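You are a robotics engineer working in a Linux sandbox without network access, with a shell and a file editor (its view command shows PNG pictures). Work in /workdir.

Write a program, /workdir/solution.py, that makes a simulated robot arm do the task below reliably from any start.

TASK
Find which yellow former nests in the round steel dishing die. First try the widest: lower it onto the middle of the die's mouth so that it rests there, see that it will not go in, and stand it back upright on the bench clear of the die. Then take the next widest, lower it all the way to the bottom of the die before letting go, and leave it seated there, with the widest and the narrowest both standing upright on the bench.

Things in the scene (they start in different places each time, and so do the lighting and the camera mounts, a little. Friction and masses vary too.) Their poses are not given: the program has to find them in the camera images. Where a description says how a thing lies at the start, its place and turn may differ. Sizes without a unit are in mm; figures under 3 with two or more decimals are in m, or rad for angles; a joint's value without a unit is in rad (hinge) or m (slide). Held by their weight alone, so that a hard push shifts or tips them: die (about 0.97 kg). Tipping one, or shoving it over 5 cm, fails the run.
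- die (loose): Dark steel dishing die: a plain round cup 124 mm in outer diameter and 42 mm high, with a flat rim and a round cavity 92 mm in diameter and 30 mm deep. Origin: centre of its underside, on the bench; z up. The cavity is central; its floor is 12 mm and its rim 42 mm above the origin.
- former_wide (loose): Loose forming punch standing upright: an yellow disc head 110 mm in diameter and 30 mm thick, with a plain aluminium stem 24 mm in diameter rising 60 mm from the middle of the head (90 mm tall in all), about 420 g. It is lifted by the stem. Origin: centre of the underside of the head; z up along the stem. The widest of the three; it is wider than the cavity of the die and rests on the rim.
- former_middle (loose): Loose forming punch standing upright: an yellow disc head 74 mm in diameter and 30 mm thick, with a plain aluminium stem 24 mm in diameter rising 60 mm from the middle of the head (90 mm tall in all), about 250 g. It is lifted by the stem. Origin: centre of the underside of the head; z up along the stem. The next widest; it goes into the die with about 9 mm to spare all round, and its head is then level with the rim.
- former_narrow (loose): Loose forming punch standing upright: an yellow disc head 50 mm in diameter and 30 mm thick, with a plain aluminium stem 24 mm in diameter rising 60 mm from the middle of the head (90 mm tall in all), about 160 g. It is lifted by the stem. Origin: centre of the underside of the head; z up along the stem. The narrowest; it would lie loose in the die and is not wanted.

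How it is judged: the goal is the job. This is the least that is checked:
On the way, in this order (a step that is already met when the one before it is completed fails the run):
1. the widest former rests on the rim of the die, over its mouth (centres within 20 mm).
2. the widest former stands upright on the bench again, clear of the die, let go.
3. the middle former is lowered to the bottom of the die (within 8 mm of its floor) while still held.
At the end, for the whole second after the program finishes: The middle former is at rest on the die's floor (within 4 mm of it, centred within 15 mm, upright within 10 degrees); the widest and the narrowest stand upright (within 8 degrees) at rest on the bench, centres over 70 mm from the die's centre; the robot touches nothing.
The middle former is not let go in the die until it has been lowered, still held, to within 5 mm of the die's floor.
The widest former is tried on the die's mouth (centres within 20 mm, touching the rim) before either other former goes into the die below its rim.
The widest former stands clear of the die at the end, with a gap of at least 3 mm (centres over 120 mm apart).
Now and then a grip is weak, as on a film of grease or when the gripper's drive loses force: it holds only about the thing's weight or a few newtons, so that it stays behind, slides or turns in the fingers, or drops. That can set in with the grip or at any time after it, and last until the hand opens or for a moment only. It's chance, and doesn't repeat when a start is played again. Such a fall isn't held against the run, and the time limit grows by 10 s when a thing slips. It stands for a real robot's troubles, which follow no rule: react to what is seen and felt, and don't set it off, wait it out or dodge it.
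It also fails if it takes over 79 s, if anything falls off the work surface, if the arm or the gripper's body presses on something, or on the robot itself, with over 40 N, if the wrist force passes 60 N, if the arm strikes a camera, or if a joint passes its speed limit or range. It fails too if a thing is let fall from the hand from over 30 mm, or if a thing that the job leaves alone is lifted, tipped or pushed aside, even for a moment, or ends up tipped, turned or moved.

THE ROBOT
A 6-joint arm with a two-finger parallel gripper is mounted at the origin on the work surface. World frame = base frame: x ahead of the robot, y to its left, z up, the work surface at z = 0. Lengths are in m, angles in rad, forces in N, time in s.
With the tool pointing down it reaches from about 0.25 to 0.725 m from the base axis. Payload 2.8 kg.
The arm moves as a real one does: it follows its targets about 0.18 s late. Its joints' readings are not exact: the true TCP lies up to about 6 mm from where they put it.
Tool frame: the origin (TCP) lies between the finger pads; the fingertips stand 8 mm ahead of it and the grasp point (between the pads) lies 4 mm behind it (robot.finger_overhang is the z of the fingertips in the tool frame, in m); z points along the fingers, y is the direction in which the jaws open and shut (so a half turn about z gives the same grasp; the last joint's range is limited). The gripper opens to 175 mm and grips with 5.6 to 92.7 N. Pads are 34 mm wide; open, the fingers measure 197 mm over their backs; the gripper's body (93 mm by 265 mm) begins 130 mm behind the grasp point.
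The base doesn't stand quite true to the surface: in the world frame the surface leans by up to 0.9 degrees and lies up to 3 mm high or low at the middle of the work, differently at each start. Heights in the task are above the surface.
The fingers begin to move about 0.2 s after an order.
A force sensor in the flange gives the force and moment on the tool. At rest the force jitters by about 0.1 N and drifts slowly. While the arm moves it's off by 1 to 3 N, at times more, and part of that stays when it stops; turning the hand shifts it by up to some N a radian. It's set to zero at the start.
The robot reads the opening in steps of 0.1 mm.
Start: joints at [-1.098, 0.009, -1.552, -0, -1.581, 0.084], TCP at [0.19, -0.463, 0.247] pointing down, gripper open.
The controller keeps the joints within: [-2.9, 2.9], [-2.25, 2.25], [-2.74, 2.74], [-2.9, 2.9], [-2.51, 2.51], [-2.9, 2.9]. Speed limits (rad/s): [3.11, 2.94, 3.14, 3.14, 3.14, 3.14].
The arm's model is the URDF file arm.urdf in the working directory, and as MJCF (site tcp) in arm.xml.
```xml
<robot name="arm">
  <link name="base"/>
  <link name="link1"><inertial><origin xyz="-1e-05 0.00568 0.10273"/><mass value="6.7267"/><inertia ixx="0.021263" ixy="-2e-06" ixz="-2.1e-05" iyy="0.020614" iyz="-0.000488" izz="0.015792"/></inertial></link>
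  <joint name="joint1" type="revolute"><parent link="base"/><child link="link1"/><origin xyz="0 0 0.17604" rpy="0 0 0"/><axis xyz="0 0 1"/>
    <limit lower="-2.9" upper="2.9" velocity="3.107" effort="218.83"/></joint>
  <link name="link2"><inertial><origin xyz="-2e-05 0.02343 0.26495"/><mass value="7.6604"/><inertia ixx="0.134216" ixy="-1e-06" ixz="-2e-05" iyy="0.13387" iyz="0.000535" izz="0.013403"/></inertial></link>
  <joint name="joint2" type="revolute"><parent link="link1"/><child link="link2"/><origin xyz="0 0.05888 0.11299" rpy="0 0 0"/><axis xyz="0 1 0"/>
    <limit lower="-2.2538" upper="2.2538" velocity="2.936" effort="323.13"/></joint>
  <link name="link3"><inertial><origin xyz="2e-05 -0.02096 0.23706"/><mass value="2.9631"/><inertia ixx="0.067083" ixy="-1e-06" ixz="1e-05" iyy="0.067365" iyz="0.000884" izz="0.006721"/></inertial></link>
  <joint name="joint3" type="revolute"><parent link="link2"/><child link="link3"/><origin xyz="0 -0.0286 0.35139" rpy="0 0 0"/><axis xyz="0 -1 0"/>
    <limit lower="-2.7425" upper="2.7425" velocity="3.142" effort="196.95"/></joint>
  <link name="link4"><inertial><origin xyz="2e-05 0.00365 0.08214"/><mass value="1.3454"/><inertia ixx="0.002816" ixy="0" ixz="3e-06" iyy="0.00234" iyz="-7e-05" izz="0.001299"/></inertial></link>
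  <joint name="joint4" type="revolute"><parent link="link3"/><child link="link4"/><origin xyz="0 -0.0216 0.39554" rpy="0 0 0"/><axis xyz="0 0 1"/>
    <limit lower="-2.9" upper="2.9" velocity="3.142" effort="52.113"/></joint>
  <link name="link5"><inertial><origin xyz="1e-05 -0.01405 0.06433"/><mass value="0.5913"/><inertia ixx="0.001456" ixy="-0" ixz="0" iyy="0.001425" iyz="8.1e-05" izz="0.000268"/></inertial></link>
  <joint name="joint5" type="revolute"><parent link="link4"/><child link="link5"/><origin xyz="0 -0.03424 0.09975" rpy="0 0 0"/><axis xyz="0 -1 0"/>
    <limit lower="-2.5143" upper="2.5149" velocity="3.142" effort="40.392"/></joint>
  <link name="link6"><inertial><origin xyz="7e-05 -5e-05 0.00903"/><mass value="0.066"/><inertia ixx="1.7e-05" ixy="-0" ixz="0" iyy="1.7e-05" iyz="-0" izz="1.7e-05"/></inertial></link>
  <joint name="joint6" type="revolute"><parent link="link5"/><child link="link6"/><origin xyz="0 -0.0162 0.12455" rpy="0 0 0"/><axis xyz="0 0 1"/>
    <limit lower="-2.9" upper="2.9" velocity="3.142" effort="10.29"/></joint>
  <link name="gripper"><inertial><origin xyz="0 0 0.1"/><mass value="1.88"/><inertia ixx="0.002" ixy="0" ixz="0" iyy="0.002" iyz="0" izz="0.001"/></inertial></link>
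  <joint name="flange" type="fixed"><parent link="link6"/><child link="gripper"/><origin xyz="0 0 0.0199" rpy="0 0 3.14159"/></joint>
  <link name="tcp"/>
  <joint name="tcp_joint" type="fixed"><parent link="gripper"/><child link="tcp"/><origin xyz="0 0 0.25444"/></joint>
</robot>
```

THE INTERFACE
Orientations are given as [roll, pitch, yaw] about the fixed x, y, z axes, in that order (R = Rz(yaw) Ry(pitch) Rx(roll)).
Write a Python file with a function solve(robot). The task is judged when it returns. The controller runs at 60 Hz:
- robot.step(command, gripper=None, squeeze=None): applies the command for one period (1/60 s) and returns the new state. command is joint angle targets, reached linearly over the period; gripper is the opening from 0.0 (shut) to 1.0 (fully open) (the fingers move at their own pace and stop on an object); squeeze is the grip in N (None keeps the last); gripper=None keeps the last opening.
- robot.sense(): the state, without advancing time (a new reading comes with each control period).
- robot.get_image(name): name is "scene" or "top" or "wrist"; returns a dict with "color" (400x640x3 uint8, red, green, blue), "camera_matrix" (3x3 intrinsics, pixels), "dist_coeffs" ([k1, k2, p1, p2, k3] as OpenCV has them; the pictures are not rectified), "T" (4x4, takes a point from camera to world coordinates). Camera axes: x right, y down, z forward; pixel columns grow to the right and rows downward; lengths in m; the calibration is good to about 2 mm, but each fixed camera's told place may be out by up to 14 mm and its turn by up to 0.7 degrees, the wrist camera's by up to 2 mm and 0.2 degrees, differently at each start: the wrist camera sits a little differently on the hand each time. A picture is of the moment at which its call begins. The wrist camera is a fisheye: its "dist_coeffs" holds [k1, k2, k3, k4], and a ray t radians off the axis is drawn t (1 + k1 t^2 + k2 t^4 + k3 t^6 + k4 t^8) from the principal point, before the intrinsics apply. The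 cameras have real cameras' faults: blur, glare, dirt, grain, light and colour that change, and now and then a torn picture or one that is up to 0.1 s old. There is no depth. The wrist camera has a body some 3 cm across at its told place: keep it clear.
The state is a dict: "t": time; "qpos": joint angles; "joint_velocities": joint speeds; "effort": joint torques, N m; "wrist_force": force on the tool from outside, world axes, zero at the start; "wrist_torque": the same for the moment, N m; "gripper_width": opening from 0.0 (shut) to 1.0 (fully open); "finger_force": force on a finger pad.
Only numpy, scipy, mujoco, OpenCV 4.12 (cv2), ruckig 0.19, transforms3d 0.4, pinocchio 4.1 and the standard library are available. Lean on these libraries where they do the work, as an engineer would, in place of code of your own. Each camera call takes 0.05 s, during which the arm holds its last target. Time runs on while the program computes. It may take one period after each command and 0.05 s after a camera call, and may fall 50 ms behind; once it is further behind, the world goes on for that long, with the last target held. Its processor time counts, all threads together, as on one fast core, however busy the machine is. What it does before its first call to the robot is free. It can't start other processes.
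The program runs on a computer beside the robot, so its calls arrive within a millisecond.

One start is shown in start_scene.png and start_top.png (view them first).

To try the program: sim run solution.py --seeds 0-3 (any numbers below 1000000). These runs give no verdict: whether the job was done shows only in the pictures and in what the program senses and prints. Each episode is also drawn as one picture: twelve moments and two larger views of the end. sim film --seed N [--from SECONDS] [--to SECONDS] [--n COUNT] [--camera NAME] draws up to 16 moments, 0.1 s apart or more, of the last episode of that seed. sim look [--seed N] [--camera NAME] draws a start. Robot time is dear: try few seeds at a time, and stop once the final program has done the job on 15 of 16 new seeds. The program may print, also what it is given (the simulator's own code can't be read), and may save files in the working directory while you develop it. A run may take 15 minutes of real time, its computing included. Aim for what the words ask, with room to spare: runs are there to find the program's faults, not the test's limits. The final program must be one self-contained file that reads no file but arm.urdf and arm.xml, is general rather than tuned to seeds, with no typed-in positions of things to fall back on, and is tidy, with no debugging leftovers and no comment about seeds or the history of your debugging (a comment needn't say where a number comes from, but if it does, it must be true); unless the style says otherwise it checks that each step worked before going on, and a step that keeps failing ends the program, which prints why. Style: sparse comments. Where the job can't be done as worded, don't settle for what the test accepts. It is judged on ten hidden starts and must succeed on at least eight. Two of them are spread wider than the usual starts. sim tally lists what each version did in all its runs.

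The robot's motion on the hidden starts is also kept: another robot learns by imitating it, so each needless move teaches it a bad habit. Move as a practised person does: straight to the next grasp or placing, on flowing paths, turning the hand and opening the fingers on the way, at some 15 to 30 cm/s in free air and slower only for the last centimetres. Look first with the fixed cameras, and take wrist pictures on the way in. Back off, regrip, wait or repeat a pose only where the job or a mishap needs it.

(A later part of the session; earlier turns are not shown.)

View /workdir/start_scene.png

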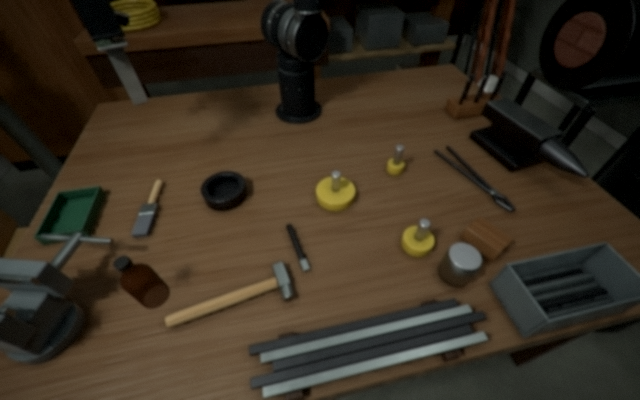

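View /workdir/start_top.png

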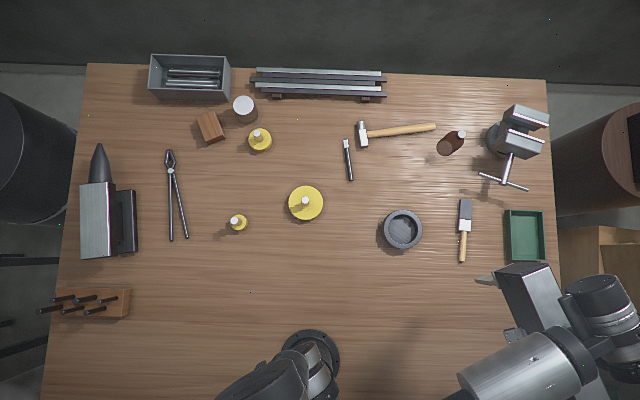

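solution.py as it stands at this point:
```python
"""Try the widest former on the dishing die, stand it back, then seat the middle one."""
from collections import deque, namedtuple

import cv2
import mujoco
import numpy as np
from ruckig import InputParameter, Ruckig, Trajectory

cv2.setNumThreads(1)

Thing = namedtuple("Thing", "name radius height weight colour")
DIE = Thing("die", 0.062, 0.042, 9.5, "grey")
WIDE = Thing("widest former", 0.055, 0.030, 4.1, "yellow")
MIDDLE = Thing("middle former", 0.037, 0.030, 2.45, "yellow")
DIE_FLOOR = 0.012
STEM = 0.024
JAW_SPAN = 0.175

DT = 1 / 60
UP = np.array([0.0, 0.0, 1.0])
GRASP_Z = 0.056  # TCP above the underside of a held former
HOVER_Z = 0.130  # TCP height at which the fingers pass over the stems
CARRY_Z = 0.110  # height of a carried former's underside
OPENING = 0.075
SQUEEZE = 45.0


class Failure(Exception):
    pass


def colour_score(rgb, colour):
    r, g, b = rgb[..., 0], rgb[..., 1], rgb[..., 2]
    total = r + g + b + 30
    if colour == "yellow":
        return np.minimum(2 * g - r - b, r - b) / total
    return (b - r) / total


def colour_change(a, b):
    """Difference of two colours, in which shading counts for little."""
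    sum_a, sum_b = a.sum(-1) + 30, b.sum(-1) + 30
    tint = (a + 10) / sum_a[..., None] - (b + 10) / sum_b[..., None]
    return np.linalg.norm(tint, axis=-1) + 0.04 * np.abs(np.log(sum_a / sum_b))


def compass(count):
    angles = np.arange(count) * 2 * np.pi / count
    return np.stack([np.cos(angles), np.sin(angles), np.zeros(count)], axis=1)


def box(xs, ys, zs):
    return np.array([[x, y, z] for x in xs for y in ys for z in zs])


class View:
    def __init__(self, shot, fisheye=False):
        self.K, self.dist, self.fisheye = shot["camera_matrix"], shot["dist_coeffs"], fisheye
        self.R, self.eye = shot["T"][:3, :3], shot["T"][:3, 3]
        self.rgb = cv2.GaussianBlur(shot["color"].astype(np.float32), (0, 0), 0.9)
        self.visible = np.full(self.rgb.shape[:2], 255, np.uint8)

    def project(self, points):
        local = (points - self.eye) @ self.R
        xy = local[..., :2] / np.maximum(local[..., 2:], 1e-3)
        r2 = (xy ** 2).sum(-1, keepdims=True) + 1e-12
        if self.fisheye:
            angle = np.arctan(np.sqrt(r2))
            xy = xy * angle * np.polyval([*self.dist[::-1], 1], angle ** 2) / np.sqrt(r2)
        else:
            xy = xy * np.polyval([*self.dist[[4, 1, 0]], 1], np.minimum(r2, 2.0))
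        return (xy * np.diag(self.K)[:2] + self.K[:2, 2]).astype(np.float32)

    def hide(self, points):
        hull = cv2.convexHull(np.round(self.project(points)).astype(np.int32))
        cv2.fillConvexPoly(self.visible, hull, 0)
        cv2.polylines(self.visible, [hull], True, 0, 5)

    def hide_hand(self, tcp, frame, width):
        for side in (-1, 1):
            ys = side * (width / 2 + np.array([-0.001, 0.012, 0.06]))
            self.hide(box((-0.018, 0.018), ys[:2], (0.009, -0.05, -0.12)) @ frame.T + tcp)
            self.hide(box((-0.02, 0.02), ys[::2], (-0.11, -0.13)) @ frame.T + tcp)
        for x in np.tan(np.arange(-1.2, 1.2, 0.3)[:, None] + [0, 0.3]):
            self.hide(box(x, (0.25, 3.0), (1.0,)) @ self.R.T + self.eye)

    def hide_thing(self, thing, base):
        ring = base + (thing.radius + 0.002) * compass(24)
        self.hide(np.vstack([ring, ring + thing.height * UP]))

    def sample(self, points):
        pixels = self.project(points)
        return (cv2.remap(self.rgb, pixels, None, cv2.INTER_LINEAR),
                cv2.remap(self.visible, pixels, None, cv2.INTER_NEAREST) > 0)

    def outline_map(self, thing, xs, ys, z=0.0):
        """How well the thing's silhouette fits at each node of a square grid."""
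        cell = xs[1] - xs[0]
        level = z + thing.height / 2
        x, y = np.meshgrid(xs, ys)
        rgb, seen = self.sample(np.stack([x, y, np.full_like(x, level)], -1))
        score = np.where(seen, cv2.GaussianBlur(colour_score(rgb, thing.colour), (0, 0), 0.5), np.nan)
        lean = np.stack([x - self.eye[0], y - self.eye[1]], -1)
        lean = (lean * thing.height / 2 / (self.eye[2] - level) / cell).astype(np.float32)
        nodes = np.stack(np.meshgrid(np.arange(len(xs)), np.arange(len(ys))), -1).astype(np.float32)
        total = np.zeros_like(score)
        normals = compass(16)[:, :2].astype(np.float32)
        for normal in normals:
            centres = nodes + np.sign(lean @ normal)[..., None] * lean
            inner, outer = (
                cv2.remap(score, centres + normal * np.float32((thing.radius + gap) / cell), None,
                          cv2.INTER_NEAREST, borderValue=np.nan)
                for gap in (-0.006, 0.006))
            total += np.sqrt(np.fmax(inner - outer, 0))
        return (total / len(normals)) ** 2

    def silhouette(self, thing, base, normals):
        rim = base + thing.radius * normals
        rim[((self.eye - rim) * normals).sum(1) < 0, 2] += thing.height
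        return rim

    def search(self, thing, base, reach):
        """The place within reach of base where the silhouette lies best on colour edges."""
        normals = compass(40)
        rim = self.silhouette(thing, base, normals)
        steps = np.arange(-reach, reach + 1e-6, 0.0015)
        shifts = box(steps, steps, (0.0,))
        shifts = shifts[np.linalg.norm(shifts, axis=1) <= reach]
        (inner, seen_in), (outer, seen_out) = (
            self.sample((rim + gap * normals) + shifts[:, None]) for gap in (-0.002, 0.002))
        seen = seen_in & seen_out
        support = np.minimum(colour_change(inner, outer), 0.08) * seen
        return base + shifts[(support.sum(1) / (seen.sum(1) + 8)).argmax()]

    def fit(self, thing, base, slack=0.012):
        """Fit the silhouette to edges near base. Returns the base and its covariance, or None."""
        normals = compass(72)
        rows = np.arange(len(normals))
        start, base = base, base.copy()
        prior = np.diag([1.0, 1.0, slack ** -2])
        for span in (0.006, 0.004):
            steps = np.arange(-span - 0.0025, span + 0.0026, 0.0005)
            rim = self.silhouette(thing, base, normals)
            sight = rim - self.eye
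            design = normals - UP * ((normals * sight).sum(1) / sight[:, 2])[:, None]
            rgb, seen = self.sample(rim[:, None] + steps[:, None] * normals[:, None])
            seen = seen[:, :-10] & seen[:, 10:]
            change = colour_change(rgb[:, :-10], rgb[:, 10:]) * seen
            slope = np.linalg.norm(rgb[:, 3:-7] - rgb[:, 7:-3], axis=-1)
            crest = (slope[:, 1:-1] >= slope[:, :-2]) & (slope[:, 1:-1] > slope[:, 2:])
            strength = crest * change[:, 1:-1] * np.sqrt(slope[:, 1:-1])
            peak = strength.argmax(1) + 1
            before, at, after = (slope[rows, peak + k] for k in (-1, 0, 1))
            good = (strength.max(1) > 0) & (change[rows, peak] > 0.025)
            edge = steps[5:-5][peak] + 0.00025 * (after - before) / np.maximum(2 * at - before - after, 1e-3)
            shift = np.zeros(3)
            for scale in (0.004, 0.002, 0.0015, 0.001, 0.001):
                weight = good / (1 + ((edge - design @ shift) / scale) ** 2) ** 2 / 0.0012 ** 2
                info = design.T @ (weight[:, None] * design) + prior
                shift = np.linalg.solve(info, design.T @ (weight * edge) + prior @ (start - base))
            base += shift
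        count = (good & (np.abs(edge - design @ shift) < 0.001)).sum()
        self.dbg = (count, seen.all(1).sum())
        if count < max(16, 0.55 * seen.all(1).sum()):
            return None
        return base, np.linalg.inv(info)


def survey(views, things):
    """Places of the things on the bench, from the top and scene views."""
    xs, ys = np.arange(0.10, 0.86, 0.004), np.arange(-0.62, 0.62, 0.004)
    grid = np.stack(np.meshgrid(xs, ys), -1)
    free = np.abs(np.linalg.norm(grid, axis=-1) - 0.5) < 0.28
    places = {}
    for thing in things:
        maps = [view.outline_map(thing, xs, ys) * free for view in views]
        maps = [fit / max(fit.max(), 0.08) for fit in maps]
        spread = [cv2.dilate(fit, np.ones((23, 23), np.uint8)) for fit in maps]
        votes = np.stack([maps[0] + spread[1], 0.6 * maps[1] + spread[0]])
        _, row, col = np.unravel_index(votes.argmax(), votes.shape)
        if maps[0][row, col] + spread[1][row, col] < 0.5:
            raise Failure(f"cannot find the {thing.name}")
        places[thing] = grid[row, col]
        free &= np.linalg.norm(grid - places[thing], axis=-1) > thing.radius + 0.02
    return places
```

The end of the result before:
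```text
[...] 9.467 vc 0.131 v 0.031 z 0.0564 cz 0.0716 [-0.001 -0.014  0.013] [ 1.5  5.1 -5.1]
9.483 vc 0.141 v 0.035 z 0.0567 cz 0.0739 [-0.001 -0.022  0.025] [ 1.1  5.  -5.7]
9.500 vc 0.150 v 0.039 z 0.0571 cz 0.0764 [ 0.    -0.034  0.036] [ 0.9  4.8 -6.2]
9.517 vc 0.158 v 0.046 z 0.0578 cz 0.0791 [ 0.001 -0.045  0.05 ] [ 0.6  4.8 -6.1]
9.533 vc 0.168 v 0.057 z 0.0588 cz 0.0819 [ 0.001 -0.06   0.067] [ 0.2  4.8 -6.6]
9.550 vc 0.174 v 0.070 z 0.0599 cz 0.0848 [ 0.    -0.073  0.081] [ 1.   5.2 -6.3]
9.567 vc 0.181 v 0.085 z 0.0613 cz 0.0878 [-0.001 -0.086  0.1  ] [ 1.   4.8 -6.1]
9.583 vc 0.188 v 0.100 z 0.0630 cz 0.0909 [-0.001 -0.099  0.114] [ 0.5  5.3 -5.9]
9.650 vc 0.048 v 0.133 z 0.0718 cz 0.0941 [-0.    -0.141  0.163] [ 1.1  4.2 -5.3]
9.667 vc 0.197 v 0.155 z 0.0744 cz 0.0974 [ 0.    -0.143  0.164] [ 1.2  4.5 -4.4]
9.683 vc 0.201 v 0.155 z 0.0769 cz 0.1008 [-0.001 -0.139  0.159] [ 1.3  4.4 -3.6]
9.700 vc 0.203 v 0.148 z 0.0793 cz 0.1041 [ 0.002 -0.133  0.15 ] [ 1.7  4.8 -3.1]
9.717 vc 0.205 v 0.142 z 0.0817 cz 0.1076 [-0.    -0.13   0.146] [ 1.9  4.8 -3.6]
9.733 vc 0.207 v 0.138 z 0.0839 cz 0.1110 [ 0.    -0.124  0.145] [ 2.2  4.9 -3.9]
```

```bash
cd /workdir; cat > solution.py <<'E'
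"""Try the widest former on the dishing die, stand it back, then seat the middle one."""
from collections import deque, namedtuple

import cv2
import mujoco
import numpy as np
from ruckig import InputParameter, Ruckig, Trajectory

cv2.setNumThreads(1)

Thing = namedtuple("Thing", "name radius height colour")
DIE = Thing("die", 0.062, 0.042, "grey")
WIDE = Thing("widest former", 0.055, 0.030, "yellow")
MIDDLE = Thing("middle former", 0.037, 0.030, "yellow")
DIE_FLOOR = 0.012
STEM_WIDTH = 0.024
STEM_TOP = 0.090
EDGE_INSET = 0.0012  # edges show this far inside the nominal radius in wrist pictures

DT = 1 / 60
UP = np.array([0.0, 0.0, 1.0])
JAW_SPAN = 0.175
OPEN = 0.070
EASED = 0.036
SQUEEZE = 22.0
FIRM_SQUEEZE = 50.0
GRASP_Z = 0.059  # TCP above the underside of a held former
HOVER_Z = 0.130  # TCP height at which the fingers pass over the stems
CARRY_Z = 0.110  # height at which a carried former passes over them
TRAVEL_SPEED = 0.27
CREEP_SPEED = 0.015
ATTEMPTS = 5


class Failure(Exception):
    """The job cannot go on."""


class Mishap(Exception):
    """A step went wrong and can be tried again."""


def norm(vectors):
    return np.linalg.norm(vectors, axis=-1)


def flat(vector):
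    return vector * [1, 1, 0]


def compass(count):
    angles = np.arange(count) * 2 * np.pi / count
    return np.stack([np.cos(angles), np.sin(angles), np.zeros(count)], axis=1)


def lattice(xs, ys, zs):
    return np.stack(np.meshgrid(xs, ys, zs), -1).reshape(-1, 3)


def colour_score(rgb, colour):
    r, g, b = rgb[..., 0], rgb[..., 1], rgb[..., 2]
    score = np.minimum(2 * g - r - b, r - b) if colour == "yellow" else b - r
    return score / (r + g + b + 30)


def colour_change(a, b):
    """Difference of two colours, in which shading counts for little."""
    sum_a, sum_b = a.sum(-1) + 30, b.sum(-1) + 30
    tint = (a + 10) / sum_a[..., None] - (b + 10) / sum_b[..., None]
    return norm(tint) + 0.04 * np.abs(np.log(sum_a / sum_b))


class View:
    """One picture, sampled at world points."""

    def __init__(self, shot, fisheye=False):
        self.K, self.dist, self.fisheye = shot["camera_matrix"], shot["dist_coeffs"], fisheye
        self.R, self.eye = shot["T"][:3, :3], shot["T"][:3, 3]
        self.rgb = cv2.GaussianBlur(shot["color"].astype(np.float32), (0, 0), 0.9)
        self.visible = np.full(self.rgb.shape[:2], 255, np.uint8)

    def project(self, points):
        local = (points - self.eye) @ self.R
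        xy = local[..., :2] / np.maximum(local[..., 2:], 1e-3)
        r2 = xy[..., :1] ** 2 + xy[..., 1:] ** 2 + 1e-12
        if self.fisheye:
            angle = np.arctan(np.sqrt(r2))
            scale = angle * np.polyval([*self.dist[::-1], 1], angle ** 2) / np.sqrt(r2)
        else:
            scale = np.polyval([*self.dist[[4, 1, 0]], 1], np.minimum(r2, 2.0))
        return (xy * scale * np.diag(self.K)[:2] + self.K[:2, 2]).astype(np.float32)

    def sample(self, points):
        pixels = self.project(points)
        return (cv2.remap(self.rgb, pixels, None, cv2.INTER_LINEAR),
                cv2.remap(self.visible, pixels, None, cv2.INTER_NEAREST) > 0)

    def hide(self, points):
        hull = cv2.convexHull(np.round(self.project(points)).astype(np.int32))
        cv2.fillConvexPoly(self.visible, hull, 0)
        cv2.polylines(self.visible, [hull], True, 0, 5)

    def hide_hand(self, tcp, frame, width):
        for side in (-1, 1):
            ys = side * (width / 2 + np.array([-0.001, 0.012, 0.06]))
            self.hide(lattice((-0.018, 0.018), ys[:2], (0.009, -0.05, -0.12)) @ frame.T + tcp)
            self.hide(lattice((-0.02, 0.02), ys[::2], (-0.11, -0.13)) @ frame.T + tcp)
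        for xs in np.tan(np.arange(-1.2, 1.2, 0.3)[:, None] + [0, 0.3]):
            self.hide(lattice(xs, (0.25, 3.0), 1.0) @ self.R.T + self.eye)

    def hide_thing(self, thing, base):
        ring = base + (thing.radius + 0.001) * compass(24)
        self.hide(np.vstack([ring, ring + thing.height * UP]))

    def colour_map(self, thing, grid):
        """How well a patch of the thing's colour and outline fits at each node of a square grid."""
        cell = norm(grid[0, 1] - grid[0, 0])
        points = grid + UP * thing.height / 2
        rgb, seen = self.sample(points)
        score = np.where(seen, cv2.GaussianBlur(colour_score(rgb, thing.colour), (0, 0), 0.5), np.nan)
        sight = points - self.eye
        lean = (sight[..., :2] / sight[..., 2:] * thing.height / 2 / cell).astype(np.float32)
        nodes = np.indices(score.shape, np.float32)[::-1].transpose(1, 2, 0)
        normals = compass(16)[:, :2].astype(np.float32)
        total = np.zeros_like(score)
        for normal in normals:
            centres = nodes + np.sign(lean @ normal)[..., None] * lean
            inner, outer = (
                cv2.remap(score, centres + normal * np.float32((thing.radius + gap) / cell), None,
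                          cv2.INTER_NEAREST, borderValue=np.nan)
                for gap in (-0.006, 0.006))
            total += np.sqrt(np.fmax(inner - outer, 0))
        return (total / len(normals)) ** 2

    def outline(self, thing, base, normals):
        """Silhouette points of an upright thing, and which of them lie on its lower edge."""
        rim = base + (thing.radius - EDGE_INSET) * normals
        lower = ((self.eye - rim) * normals).sum(-1) > 0
        return rim + ~lower[..., None] * thing.height * UP, lower

    def support(self, rim, normals, gap=0.002):
        """How strongly each row of outline points lies on colour edges, from 0 to 1."""
        (inner, seen_in), (outer, seen_out) = (self.sample(rim + g * normals) for g in (-gap, gap))
        seen = seen_in & seen_out
        strength = np.minimum(colour_change(inner, outer) / 0.08, 1) * seen
        return strength.sum(1) / (seen.sum(1) + 0.2 * seen.shape[1])

    def search(self, thing, base, shifts):
        normals = compass(40)
        rim, _ = self.outline(thing, base, normals)
        return base + shifts[self.support(rim + shifts[:, None], normals).argmax()]

    def fit(self, thing, start, slack):
        """Fit the outline to the edges near start. Returns the base and its covariance, or None."""
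        normals = compass(72)
        rows = np.arange(len(normals))
        base = start.copy()
        prior = np.diag(np.asarray(slack) ** -2.0)
        for span in (0.006, 0.0045):
            steps = np.arange(-span - 0.0025, span + 0.0026, 0.0005)
            rim, lower = self.outline(thing, base, normals)
            sight = rim - self.eye
            design = normals - UP * ((normals * sight).sum(1) / sight[:, 2])[:, None]
            rgb, seen = self.sample(rim[:, None] + steps[:, None] * normals[:, None])
            seen = seen[:, :-10] & seen[:, 10:]
            change = colour_change(rgb[:, :-10], rgb[:, 10:]) * seen
            slope = norm(rgb[:, 3:-7] - rgb[:, 7:-3])
            crest = (slope[:, 1:-1] >= slope[:, :-2]) & (slope[:, 1:-1] > slope[:, 2:])
            strength = crest * change[:, 1:-1] * np.sqrt(slope[:, 1:-1])
            peak = strength.argmax(1) + 1
            good = (strength.max(1) > 0) & (change[rows, peak] > 0.025)
            before, at, after = (slope[rows, peak + k] for k in (-1, 0, 1))
            edge = steps[5:-5][peak] + 0.00025 * (after - before) / np.maximum(2 * at - before - after, 1e-3)
            # Where the side shows, the edge found may be the upper one instead.
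            upper = lower * design[:, 2] * thing.height
            shift = np.zeros(3)
            for scale in (0.004, 0.002, 0.0015, 0.001, 0.001):
                miss = edge - design @ shift
                miss -= upper * (np.abs(miss - upper) < np.abs(miss))
                weight = good / (1 + (miss / scale) ** 2) ** 2 / 0.0012 ** 2
                info = design.T @ (weight[:, None] * design) + prior
                shift += np.linalg.solve(info, design.T @ (weight * miss) + prior @ (start - base - shift))
            base += shift
        if (good & (np.abs(miss) < 0.001)).sum() < max(18, 0.55 * seen.all(1).sum()):
            return None
        return base, np.linalg.inv(info)

    def free_pose(self, former, start):
        """Base, axis and score of a former that may lean, by the cross-entropy method."""
        rng = np.random.default_rng(0)
        ring = compass(36)
        mean, spread = np.append(start + UP * former.height / 2, [0, 0]), np.array([0.01, 0.01, 0.015, 0.25, 0.25])
        for gap in np.linspace(0.006, 0.0015, 9):
            poses = mean + spread * rng.standard_normal((700, 5))
            poses[:, 2] = poses[:, 2].clip(0.005, 0.075)
            axes = np.column_stack([poses[:, 3:], np.ones(len(poses))])[:, None]
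            axes /= norm(axes)[..., None]
            bases = poses[:, None, :3] - axes * former.height / 2
            normals = ring - axes * (ring * axes).sum(-1, keepdims=True)
            normals /= norm(normals)[..., None]
            rim = bases + (former.radius - EDGE_INSET) * normals
            rim += (((self.eye - rim) * normals).sum(-1, keepdims=True) < 0) * former.height * axes
            tip = bases + STEM_TOP * axes + STEM_WIDTH / 2 * normals[:, ::2]
            score = 0.6 * self.support(rim, normals, gap) + 0.4 * self.support(tip, normals[:, ::2], gap)
            order = score.argsort()[::-1]
            mean, spread = poses[order[:25]].mean(0), 1.2 * poses[order[:25]].std(0)
        return bases[order[0], 0], axes[order[0], 0], score[order[0]]


def bench_grid(xs, ys):
    return lattice(xs, ys, 0.0).reshape(len(ys), len(xs), 3)


def survey(top, scene, things):
    """Rough places of things on the bench, from the two fixed cameras."""
    grid = bench_grid(np.arange(0.10, 0.88, 0.004), np.arange(-0.62, 0.62, 0.004))
    free = np.abs(norm(grid) - 0.5) < 0.28
    places = {}
    for thing in things:
        maps = [view.colour_map(thing, grid) * free for view in (top, scene)]
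        maps = [fit / max(fit.max(), 0.08) for fit in maps]
        near = [cv2.dilate(fit, np.ones((23, 23), np.uint8)) for fit in maps]
        votes = np.maximum(maps[0] + near[1], 0.6 * maps[1] + near[0])
        if votes.max() < 0.45:
            raise Mishap(f"the fixed cameras do not show the {thing.name}")
        places[thing] = grid.reshape(-1, 3)[votes.argmax()]
        free &= norm(grid - places[thing]) > thing.radius + 0.02
    return places


class Place:
    """Where a thing stands: a rough guess, refined by robust fusion of wrist sightings."""

    def __init__(self, guess):
        self.guess = self.base = guess
        self.sightings = []

    def add(self, base, covariance):
        self.sightings.append((base, np.linalg.inv(covariance)))
        points, infos = map(np.array, zip(*self.sightings))

        def trust(point):
            return 1 / (1 + np.einsum("ni,nij,nj->n", points - point, infos, points - point) / 6) ** 2

        prior = np.diag(np.array([0.03, 0.03, 0.005]) ** -2)
        self.base = max(points, key=lambda point: trust(point) @ np.sqrt(infos[:, 0, 0]))
        for _ in range(4):
            weighted = trust(self.base)[:, None, None] * infos
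            self.base = np.linalg.solve(weighted.sum(0) + prior,
                                        np.einsum("nij,nj->i", weighted, points) + prior @ self.guess)


class Arm:
    """Moves the downward-pointing hand along a sum of overlapping straight strokes."""

    def __init__(self, robot):
        self.robot = robot
        self.model = mujoco.MjModel.from_xml_path("arm.xml")
        self.data = mujoco.MjData(self.model)
        self.planner = Ruckig(1)
        self.forces = deque(maxlen=30)
        self.read(robot.sense())
        self.joints = self.state["qpos"].copy()
        self.twist = np.arctan2(self.frame[1, 0], self.frame[0, 0]) - np.arctan2(self.tcp[1], self.tcp[0])
        self.opening, self.squeeze = self.width, SQUEEZE
        self.clock = 0.0
        self.hold(self.tcp)

    def forward(self, joints):
        self.data.qpos[:] = joints
        mujoco.mj_kinematics(self.model, self.data)
        mujoco.mj_comPos(self.model, self.data)
        jacobian = np.zeros((6, 6))
        mujoco.mj_jacSite(self.model, self.data, jacobian[:3], jacobian[3:], 0)
        return self.data.site_xpos[0].copy(), self.data.site_xmat[0].reshape(3, 3).copy(), jacobian

    def read(self, state):
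        self.state = state
        self.tcp, self.frame, jacobian = self.forward(state["qpos"])
        self.velocity = jacobian[:3] @ state["joint_velocities"]
        self.width = state["gripper_width"] * JAW_SPAN
        self.forces.append(state["wrist_force"][2])

    def frame_at(self, point):
        yaw = np.arctan2(point[1], point[0]) + self.twist
        return np.array([[np.cos(yaw), np.sin(yaw), 0], [np.sin(yaw), -np.cos(yaw), 0], [0, 0, -1]])

    def hold(self, point):
        self.anchor, self.goal, self.strokes = point.copy(), point.copy(), []

    def stroke(self, delta, speed, accel=0.7, start_speed=0.0):
        length = norm(delta)
        if length < 1e-5:
            return
        request, profile = InputParameter(1), Trajectory(1)
        request.current_velocity, request.target_position = [start_speed], [length]
        request.max_velocity, request.max_acceleration, request.max_jerk = [speed], [accel], [6 * accel]
        self.planner.calculate(request, profile)
        self.strokes.append((self.clock, delta / length, profile))
        self.goal = self.goal + delta

    def shift_to(self, point, speed=TRAVEL_SPEED):
        self.stroke(flat(point - self.goal), speed, 0.55)

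    def lift_to(self, z, speed=0.2):
        self.stroke((z - self.goal[2]) * UP, speed)

    def brake(self):
        velocity = (self.target(DT) - self.target()) / DT
        self.hold(self.target())
        self.stroke(0.2 * velocity, 0.4, 1.5, norm(velocity))

    def target(self, lead=0.0):
        point = self.anchor.copy()
        for start, direction, profile in self.strokes:
            point += direction * profile.at_time(min(self.clock + lead - start, profile.duration))[0][0]
        return point

    def time_left(self):
        return max([start + profile.duration - self.clock for start, _, profile in self.strokes] + [0.0])

    def way_left(self):
        return norm(flat(self.goal - self.target()))

    def tick(self, lead=0.0):
        self.clock += DT
        point = self.target(lead)
        reach = norm(point[:2])
        point[:2] *= np.clip(reach, 0.24, 0.78) / reach
        wanted = self.frame_at(point)
        for _ in range(2):
            tcp, frame, jacobian = self.forward(self.joints)
            error = np.append(point - tcp, 0.5 * np.cross(frame.T, wanted.T).sum(0))
            self.joints = self.joints + np.linalg.solve(jacobian, error).clip(-0.03, 0.03)
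        self.read(self.robot.step(self.joints, self.opening / JAW_SPAN, self.squeeze))
        if self.strokes and self.time_left() == 0:
            self.hold(self.goal)

    def wait(self, seconds):
        for _ in range(round(seconds / DT)):
            self.tick()

    def look(self):
        # The target stands still for three periods, so it is put in the middle of that stretch.
        self.tick(lead=1.5 * DT)
        view = View(self.robot.get_image("wrist"), fisheye=True)
        view.hide_hand(self.tcp, self.frame, self.width)
        self.clock += 3 * DT
        return view


class Job:
    def __init__(self, robot):
        self.robot = robot
        self.arm = Arm(robot)
        self.places = {}
        self.last_look = -1.0
        self.former = None
        self.grip = None  # base of the held former in the tool frame
        self.grip_sightings = []

    def run(self):
        for attempt in range(ATTEMPTS):
            try:
                self.places = {thing: Place(at) for thing, at in self.survey([DIE, WIDE, MIDDLE]).items()}
                break
            except Mishap as mishap:
                if attempt == ATTEMPTS - 1:
                    raise Failure(mishap) from None
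        self.homes = dict(self.places)
        self.transfer(WIDE, self.places[DIE], DIE.height, EASED)
        print("The widest former rests on the rim and will not go in.")
        self.transfer(WIDE, self.homes[WIDE], 0.0, OPEN)
        print("The widest former stands on the bench again.")
        self.transfer(MIDDLE, self.places[DIE], DIE_FLOOR, OPEN)
        self.arm.wait(self.arm.time_left() + 0.2)
        print("The middle former is seated in the die.")

    def survey(self, things):
        return survey(View(self.robot.get_image("top")), View(self.robot.get_image("scene")), things)

    def transfer(self, former, spot, level, opening):
        self.former = former
        for _ in range(ATTEMPTS):
            try:
                if self.arm.opening != EASED:
                    self.reach()
                self.close()
                self.carry(spot, level)
                self.release(opening)
                self.confirm(spot, level)
                return
            except Mishap as mishap:
                print(f"{self.arm.state['t']:.1f} s, {former.name}: {mishap}")
                self.recover()
        raise Failure(f"moving the {former.name} went wrong {ATTEMPTS} times")

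    # Seeing

    def sight(self, view, thing):
        arm, place = self.arm, self.places[thing]
        start, reach = place.base, 0.012 if len(place.sightings) >= 3 else 0.036
        offsets = [p.base - p.guess for p in self.homes.values() if len(p.sightings) >= 2]
        if offsets and not place.sightings and place is self.homes[thing]:
            start = start + flat(offsets[-1])
        steps = np.arange(-reach, reach + 1e-6, 0.002)
        shifts = lattice(steps, steps, 0.0)
        found = view.fit(thing, view.search(thing, start, shifts[norm(shifts) <= reach]), (1, 1, 0.01))
        if found:
            base, covariance = found
            ray = (base - view.eye) / (base - view.eye)[2]
            covariance += (np.eye(3) * (0.0008 + 0.012 * norm(flat(base - arm.tcp))) ** 2
                           + np.outer(ray, ray) * 0.004 ** 2
                           + np.outer(arm.velocity, arm.velocity) * 0.02 ** 2)
            place.add(base, covariance)
        return found

    def sight_held(self, view):
        arm = self.arm
        start = arm.tcp + arm.frame @ self.grip
        shifts = lattice(np.arange(-0.008, 0.009, 0.002), 0.0, np.arange(-0.009, 0.046, 0.003)) @ arm.frame.T
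        found = view.fit(self.former, view.search(self.former, start, shifts), (0.004, 0.004, 0.01))
        if found:
            self.grip_sightings.append((found[0] - arm.tcp) @ arm.frame)
            start = found[0]
        view.hide_thing(self.former, start)

    def advance(self, looking=True):
        """One control period, with a wrist picture when one is due and something is in view."""
        arm = self.arm
        wanted = [DIE] if self.grip is not None else [DIE, self.former]
        near = [thing for thing in wanted if norm(flat(self.places[thing].base - arm.tcp)) < 0.17]
        interval = 0.25 if near else 0.4
        if looking and (near or self.grip is not None) and arm.clock - self.last_look > interval:
            view = arm.look()
            self.last_look = arm.clock
            if self.grip is not None:
                self.sight_held(view)
            for thing in near:
                self.sight(view, thing)
        else:
            arm.tick()
        if self.grip is not None and arm.width < STEM_WIDTH - 0.005:
            raise Mishap("it slipped out of the fingers")

    def slide(self):
        """How far the held former is seen to have slid down in the fingers."""
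        recent = [grip[2] for grip in self.grip_sightings[-2:]]
        return min(recent) - self.grip[2] if len(recent) == 2 else 0.0

    def grip_is_weak(self):
        return self.slide() > 0.008 or self.arm.state["finger_force"] < 0.5 * SQUEEZE

    # Moving

    def steer(self, point):
        if norm(flat(point - self.arm.goal)) > 0.0005:
            self.arm.shift_to(point, 0.06)

    def reach(self):
        arm, place = self.arm, self.places[self.former]
        hover = HOVER_Z + max(place.base[2], 0.0)
        far = norm(flat(place.base - arm.goal))
        arm.opening, arm.squeeze = OPEN, SQUEEZE
        if arm.goal[2] < hover:
            arm.lift_to(hover)
        while arm.target()[2] < arm.goal[2] - 0.03:
            self.advance(looking=False)
        arm.lift_to(hover, np.clip((arm.goal[2] - hover) * TRAVEL_SPEED / (far + 0.01), 0.02, 0.15))
        arm.shift_to(place.base)
        while arm.way_left() > 0.025:
            self.advance()
            self.steer(place.base)
        deadline = arm.clock + 2.5
        while len(place.sightings) < 2 or arm.way_left() > 0.025:
            if arm.clock > deadline:
                raise Mishap("the wrist camera does not show it where it should stand")
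            self.advance()
            self.steer(place.base)
        arm.lift_to(place.base[2] + GRASP_Z, 0.13)
        rest = np.median(arm.forces)
        while arm.time_left() > 0.05:
            self.advance(looking=arm.time_left() > 0.25)
            self.steer(place.base)
            if arm.forces[-1] - rest > 10:
                arm.hold(arm.tcp)
                raise Mishap("the fingers struck something")

    def close(self):
        arm, place = self.arm, self.places[self.former]
        arm.opening = 0.0
        deadline = arm.clock + 1.0
        while arm.clock < deadline and (arm.state["finger_force"] < 0.7 * SQUEEZE
                                        or arm.width > STEM_WIDTH + 0.003):
            arm.tick()
        if abs(arm.width - STEM_WIDTH) > 0.003:
            raise Mishap("the fingers did not close on its stem")
        if arm.clock >= deadline:
            raise Mishap("the grip is too weak")
        self.grip, self.grip_sightings = (place.base - arm.tcp) @ arm.frame * [1, 0, 1], []

    def above(self, spot):
        """Where the TCP has to be for the held former to hang over the spot."""
        grip = np.median(self.grip_sightings[-3:] or [self.grip], axis=0)
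        return spot.base - flat(self.arm.frame_at(spot.base) @ grip)

    def carry(self, spot, level):
        arm, origin = self.arm, self.places[self.former]
        cruise = self.grip[2] + CARRY_Z + self.places[DIE].base[2]
        leave = min(arm.goal[2] + 0.05, cruise - 0.03)
        arm.lift_to(cruise)
        while arm.target()[2] < leave:
            self.advance()
        arm.shift_to(self.above(spot))
        while arm.way_left() > 0.02:
            self.advance()
            self.steer(self.above(spot))
            if self.grip_is_weak():
                arm.squeeze = FIRM_SQUEEZE
                arm.lift_to(max(arm.goal[2], cruise + self.slide()))
        deadline = arm.clock + 2.5
        while len(spot.sightings) < 2 and arm.clock < deadline:
            self.advance()
            self.steer(self.above(spot))
        height = self.lower(spot, level)
        print('contact',round(arm.state['t'],2),round(height-spot.base[2]-level,4),np.round(np.array(self.grip_sightings)-self.grip,3)[:,2],self.grip)
        if abs(height - spot.base[2] - level) > 0.014:
            raise Mishap("it did not come down at the right height")

    def lower(self, spot, level):
        """Lower the held former until it is felt to land. Returns the height of its underside."""
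        arm = self.arm
        slide = self.slide() if self.slide() > 0.006 else 0.0
        expected = spot.base[2] + level + self.grip[2] + slide
        arm.lift_to(expected + 0.008 + 0.4 * slide, 0.14)
        while arm.time_left() > 0.17:
            free = np.median(arm.forces)
            self.advance(looking=arm.target()[2] > expected + 0.025)
            if arm.forces[-1] - free > 8:
                break
            if arm.target()[2] > expected + 0.035:
                self.steer(self.above(spot))
        for _ in range(3):
            arm.stroke((expected - 0.016 - arm.goal[2]) * UP, CREEP_SPEED)
            while arm.time_left() > 0 and arm.forces[-1] - free < 2.5 + 50 * abs(arm.velocity[2]):
                free = np.median(arm.forces)
                self.advance(looking=False)
            arm.hold(flat(arm.target()) + arm.tcp * UP)
            for _ in range(8):
                self.advance(looking=False)
            if arm.forces[-1] - free > 1.8:
                break
        return arm.tcp[2] - self.grip[2] - (self.slide() if self.slide() > 0.006 else 0.0)

    def release(self, opening):
        arm = self.arm
        self.grip, arm.opening, arm.squeeze = None, opening, SQUEEZE
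        deadline = arm.clock + 1.5
        while arm.width < EASED - 0.003:
            if arm.clock > deadline:
                raise Failure("the fingers do not open")
            arm.tick()

    def confirm(self, spot, level):
        """Check that the former stands where it was let go."""
        arm = self.arm
        place = self.places[self.former] = Place(spot.base + level * UP)
        if arm.opening == OPEN:
            arm.lift_to(HOVER_Z + level)
        for _ in range(4):
            arm.wait(0.15)
            found = self.sight(arm.look(), self.former)
            print('confirm',found and (found[0]-place.guess).round(4))
            if found and norm(flat(found[0] - place.guess)) < 0.011 and abs(found[0] - place.guess)[2] < 0.016:
                return
        raise Mishap("it is not seen standing where it was put")

    def recover(self):
        raise Failure("no recovery")


def solve(robot):
    try:
        Job(robot).run()
    except Failure as failure:
        print(f"Stopped: {failure}")
E
cat > dev.py <<'E'
import sys,os,time,pickle,json,cv2,numpy as np
sys.path.insert(0,'/workdir')
import solution
CFG=json.load(open('/workdir/cfg.json'))
class Rec:
    def __init__(s,r): s.r=r;s.st=[];s.im=[];s.job=None;s.drop=None
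    def sense(s): return s.r.sense()
    def step(s,q,g=None,sq=None):
        j=s.job
        if CFG.get('drop') and j:
            if s.drop is None and j.grip is not None and eval(CFG['drop'],dict(np=np,j=j,a=j.arm,S=solution,dd=np.linalg.norm((j.arm.tcp-j.places[solution.DIE].base)[:2]))):
                s.drop=j.arm.clock;print('** forced drop at',j.arm.state['t'],j.arm.tcp.round(3))
            if s.drop is not None and j.arm.clock-s.drop<CFG.get('len',.15): g=CFG.get('w',28)/175
        x=s.r.step(q,g,sq)
        if j:s.st.append(dict(x,tcp=j.arm.tcp,cmd=j.arm.target(),g=g,vel=j.arm.velocity))
        return x
    def get_image(s,n):
        st=s.r.sense();im=s.r.get_image(n);a=s.job.arm
        s.im.append(dict(n=n,im=im,s=st,tcp=a.tcp,R=a.frame,grip=s.job.grip,former=s.job.former and s.job.former.name));return im
def solve(robot):
    r=Rec(robot);j=r.job=solution.Job(r)
    try:j.run()
    except solution.Failure as e:print('Stopped:',e)
    finally:
        for t,p in getattr(j,'homes',{}).items():print(t.name,p.guess.round(3),p.base.round(4),len(p.sightings))
        name='data/r%d.pkl'%(time.time()*1000);print(name)
        for e in r.im:e['im']=dict(e['im'],color=cv2.imencode('.jpg',e['im']['color'],[1,97,cv2.IMWRITE_JPEG_SAMPLING_FACTOR,cv2.IMWRITE_JPEG_SAMPLING_FACTOR_444])[1])
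        pickle.dump(dict(st=r.st,im=r.im,homes={t.name:(p.base,p.sightings) for t,p in j.homes.items()}),open(name,'wb'))
E
echo '{}' > cfg.json; sim run dev.py --seeds 0-3
```

```text
seed 0: ran (23.19 s, 0.17 s of it while the program computed)
  peaks (forces smoothed over 0.04 s; joint_speed as a share of its limit): {'wrist_N': 12.01, 'joint_speed': 0.21}
  printed:
    contact 10.3 0.0016 [ 0.     0.001  0.     0.    -0.    -0.     0.002  0.006  0.007  0.006
      0.007  0.007  0.006  0.007] [-0.00022548 -0.          0.05950327]
    confirm [0.0015 0.0003 0.0011]
    The widest former rests on the rim and will not go in.
    contact 14.93 -0.0022 [-0.001 -0.001 -0.001 -0.002 -0.002 -0.002 -0.002] [ 0.00024998 -0.          0.06689564]
    confirm [ 0.0005  0.0002 -0.0012]
    The widest former stands on the bench again.
    contact 20.53 0.0063 [-0.019 -0.     0.001  0.004  0.004  0.003 -0.008] [-0.00035372  0.          0.058089  ]
    confirm [0.0006 0.0002 0.0039]
    The middle former is seated in the die.
    die [ 0.572 -0.184  0.   ] [ 0.5585 -0.1752 -0.0008] 8
    widest former [0.572 0.128 0.   ] [0.5546 0.1266 0.0057] 4
    middle former [ 0.596 -0.008  0.   ] [ 0.5816 -0.0031  0.0032] 5
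    data/r1799224642242.pkl
seed 1: ran (21.22 s, 0.16 s of it while the program computed)
  peaks (forces smoothed over 0.04 s; joint_speed as a share of its limit): {'wrist_N': 14.41, 'joint_speed': 0.22}
  printed:
    contact 7.33 0.0044 [0.001 0.002 0.002 0.001 0.001 0.002] [-0.0005899   0.          0.06012404]
    confirm [ 0.0009 -0.0003  0.0026]
    The widest former rests on the rim and will not go in.
    contact 11.62 -0.0031 [-0.001 -0.001 -0.001 -0.001 -0.001 -0.001 -0.001] [-0.00047604 -0.          0.06294856]
    confirm [-0.0005  0.0002 -0.0021]
    The widest former stands on the bench again.
    contact 18.57 0.0027 [ 0.005  0.004 -0.001 -0.002  0.004 -0.    -0.001] [-0.00031109  0.          0.05960972]
    confirm [ 0.0002 -0.0002  0.0016]
    The middle former is seated in the die.
    die [ 0.556 -0.092  0.   ] [ 0.5623 -0.0997 -0.003 ] 12
    widest former [0.524 0.104 0.   ] [0.532  0.0912 0.0009] 4
    middle former [0.384 0.18  0.   ] [0.391  0.1648 0.0021] 4
    data/r1799224637410.pkl
seed 2: ran (23.93 s, 0.17 s of it while the program computed)
  peaks (forces smoothed over 0.04 s; joint_speed as a share of its limit): {'wrist_N': 15.42, 'joint_speed': 0.24}
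  printed:
    contact 7.82 0.0021 [0.002 0.002 0.002 0.002 0.002 0.001 0.003] [-0.00061608  0.          0.06036311]
    confirm [-0.0003 -0.0001 -0.0006]
    The widest former rests on the rim and will not go in.
    contact 12.7 -0.0026 [ 0.     0.     0.    -0.    -0.001 -0.    -0.    -0.   ] [-0.00114434 -0.          0.06261465]
    confirm [ 0.0003  0.0002 -0.0025]
    The widest former stands on the bench again.
    contact 21.25 0.0003 [ 0.    -0.    -0.     0.001 -0.     0.001  0.    -0.001 -0.002] [-0.00037008  0.          0.05880705]
    confirm [-0.0002  0.0002  0.0003]
    The middle former is seated in the die.
    die [ 0.412 -0.256  0.   ] [ 0.3988 -0.2487 -0.0039] 9
    widest former [0.624 0.04  0.   ] [0.6058 0.0435 0.0016] 4
    middle former [0.352 0.356 0.   ] [0.3361 0.3472 0.0026] 4
    data/r1799224640018.pkl
seed 3: ran (25.66 s, 0.17 s of it while the program computed)
  peaks (forces smoothed over 0.04 s; joint_speed as a share of its limit): {'wrist_N': 12.89, 'joint_speed': 0.28}
  printed:
    contact 10.64 0.0017 [0.002 0.003 0.003 0.003 0.003 0.002 0.002 0.002 0.002 0.003 0.003 0.003
     0.002 0.003 0.002] [-0.00071214  0.          0.05987519]
    confirm [ 0.0006  0.0004 -0.0006]
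    The widest former rests on the rim and will not go in.
    contact 15.69 -0.0021 [-0.     0.     0.     0.    -0.     0.001  0.001  0.001] [-0.00055359 -0.          0.06187944]
    confirm [ 0.0004 -0.0005 -0.0023]
    The widest former stands on the bench again.
    contact 22.98 -0.0011 [-0.005 -0.002 -0.004 -0.003 -0.004 -0.004 -0.005 -0.02 ] [-0.00036834  0.          0.06383818]
    confirm [-0.0001  0.0001  0.    ]
    The middle former is seated in the die.
    die [ 0.516 -0.24   0.   ] [ 0.5106 -0.2213 -0.0036] 7
    widest former [0.484 0.18  0.   ] [4.796e-01 1.896e-01 4.000e-04] 4
    middle former [0.68  0.176 0.   ] [ 0.6727  0.1865 -0.0009] 4
    data/r1799224642437.pkl
seed 0 drawn, picture: /workdir/pics/film_19_0.png
seed 1 drawn, picture: /workdir/pics/film_19_1.png
seed 2 drawn, picture: /workdir/pics/film_19_2.png
seed 3 drawn, picture: /workdir/pics/film_19_3.png
4 run
```

View /workdir/pics/film_19_0.png

```bash
cd /workdir; cat > plot.py <<'E'
import pickle,sys,cv2,numpy as np
out=[]
for f in sys.argv[1:]:
    L=pickle.load(open(f,'rb'));S=L['st'];t=np.array([s['t'] for s in S]);I=np.full((420,1900,3),255,'u1');k=1880/t[-1]
    def p(y,c):cv2.polylines(I,[np.c_[t*k,400-np.array(y)].astype('i4')],False,c,1,cv2.LINE_AA)
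    for y in(0,100,200,300):cv2.line(I,(0,400-y),(1900,400-y),(220,220,220))
    for x in range(int(t[-1])+1):cv2.putText(I,str(x),(int(x*k),415),0,.4,(0,0,0))
    p([s['tcp'][2]*1e3 for s in S],(255,0,0));p([np.linalg.norm(s['vel'][:2])*1e3 for s in S],(0,140,0));p([300+4*s['wrist_force'][2] for s in S],(0,0,255));p([s['gripper_width']*175 for s in S],(0,0,0));p([s['finger_force'] for s in S],(200,0,200))
    for e in L['im']:cv2.circle(I,(int(e['s']['t']*k),8),2,(0,0,0),-1)
    out.append(I)
cv2.imwrite('a.png',np.vstack(out))
E
python plot.py data/r1799224642242.pkl data/r1799224637410.pkl data/r1799224640018.pkl
```

View /workdir/a.png

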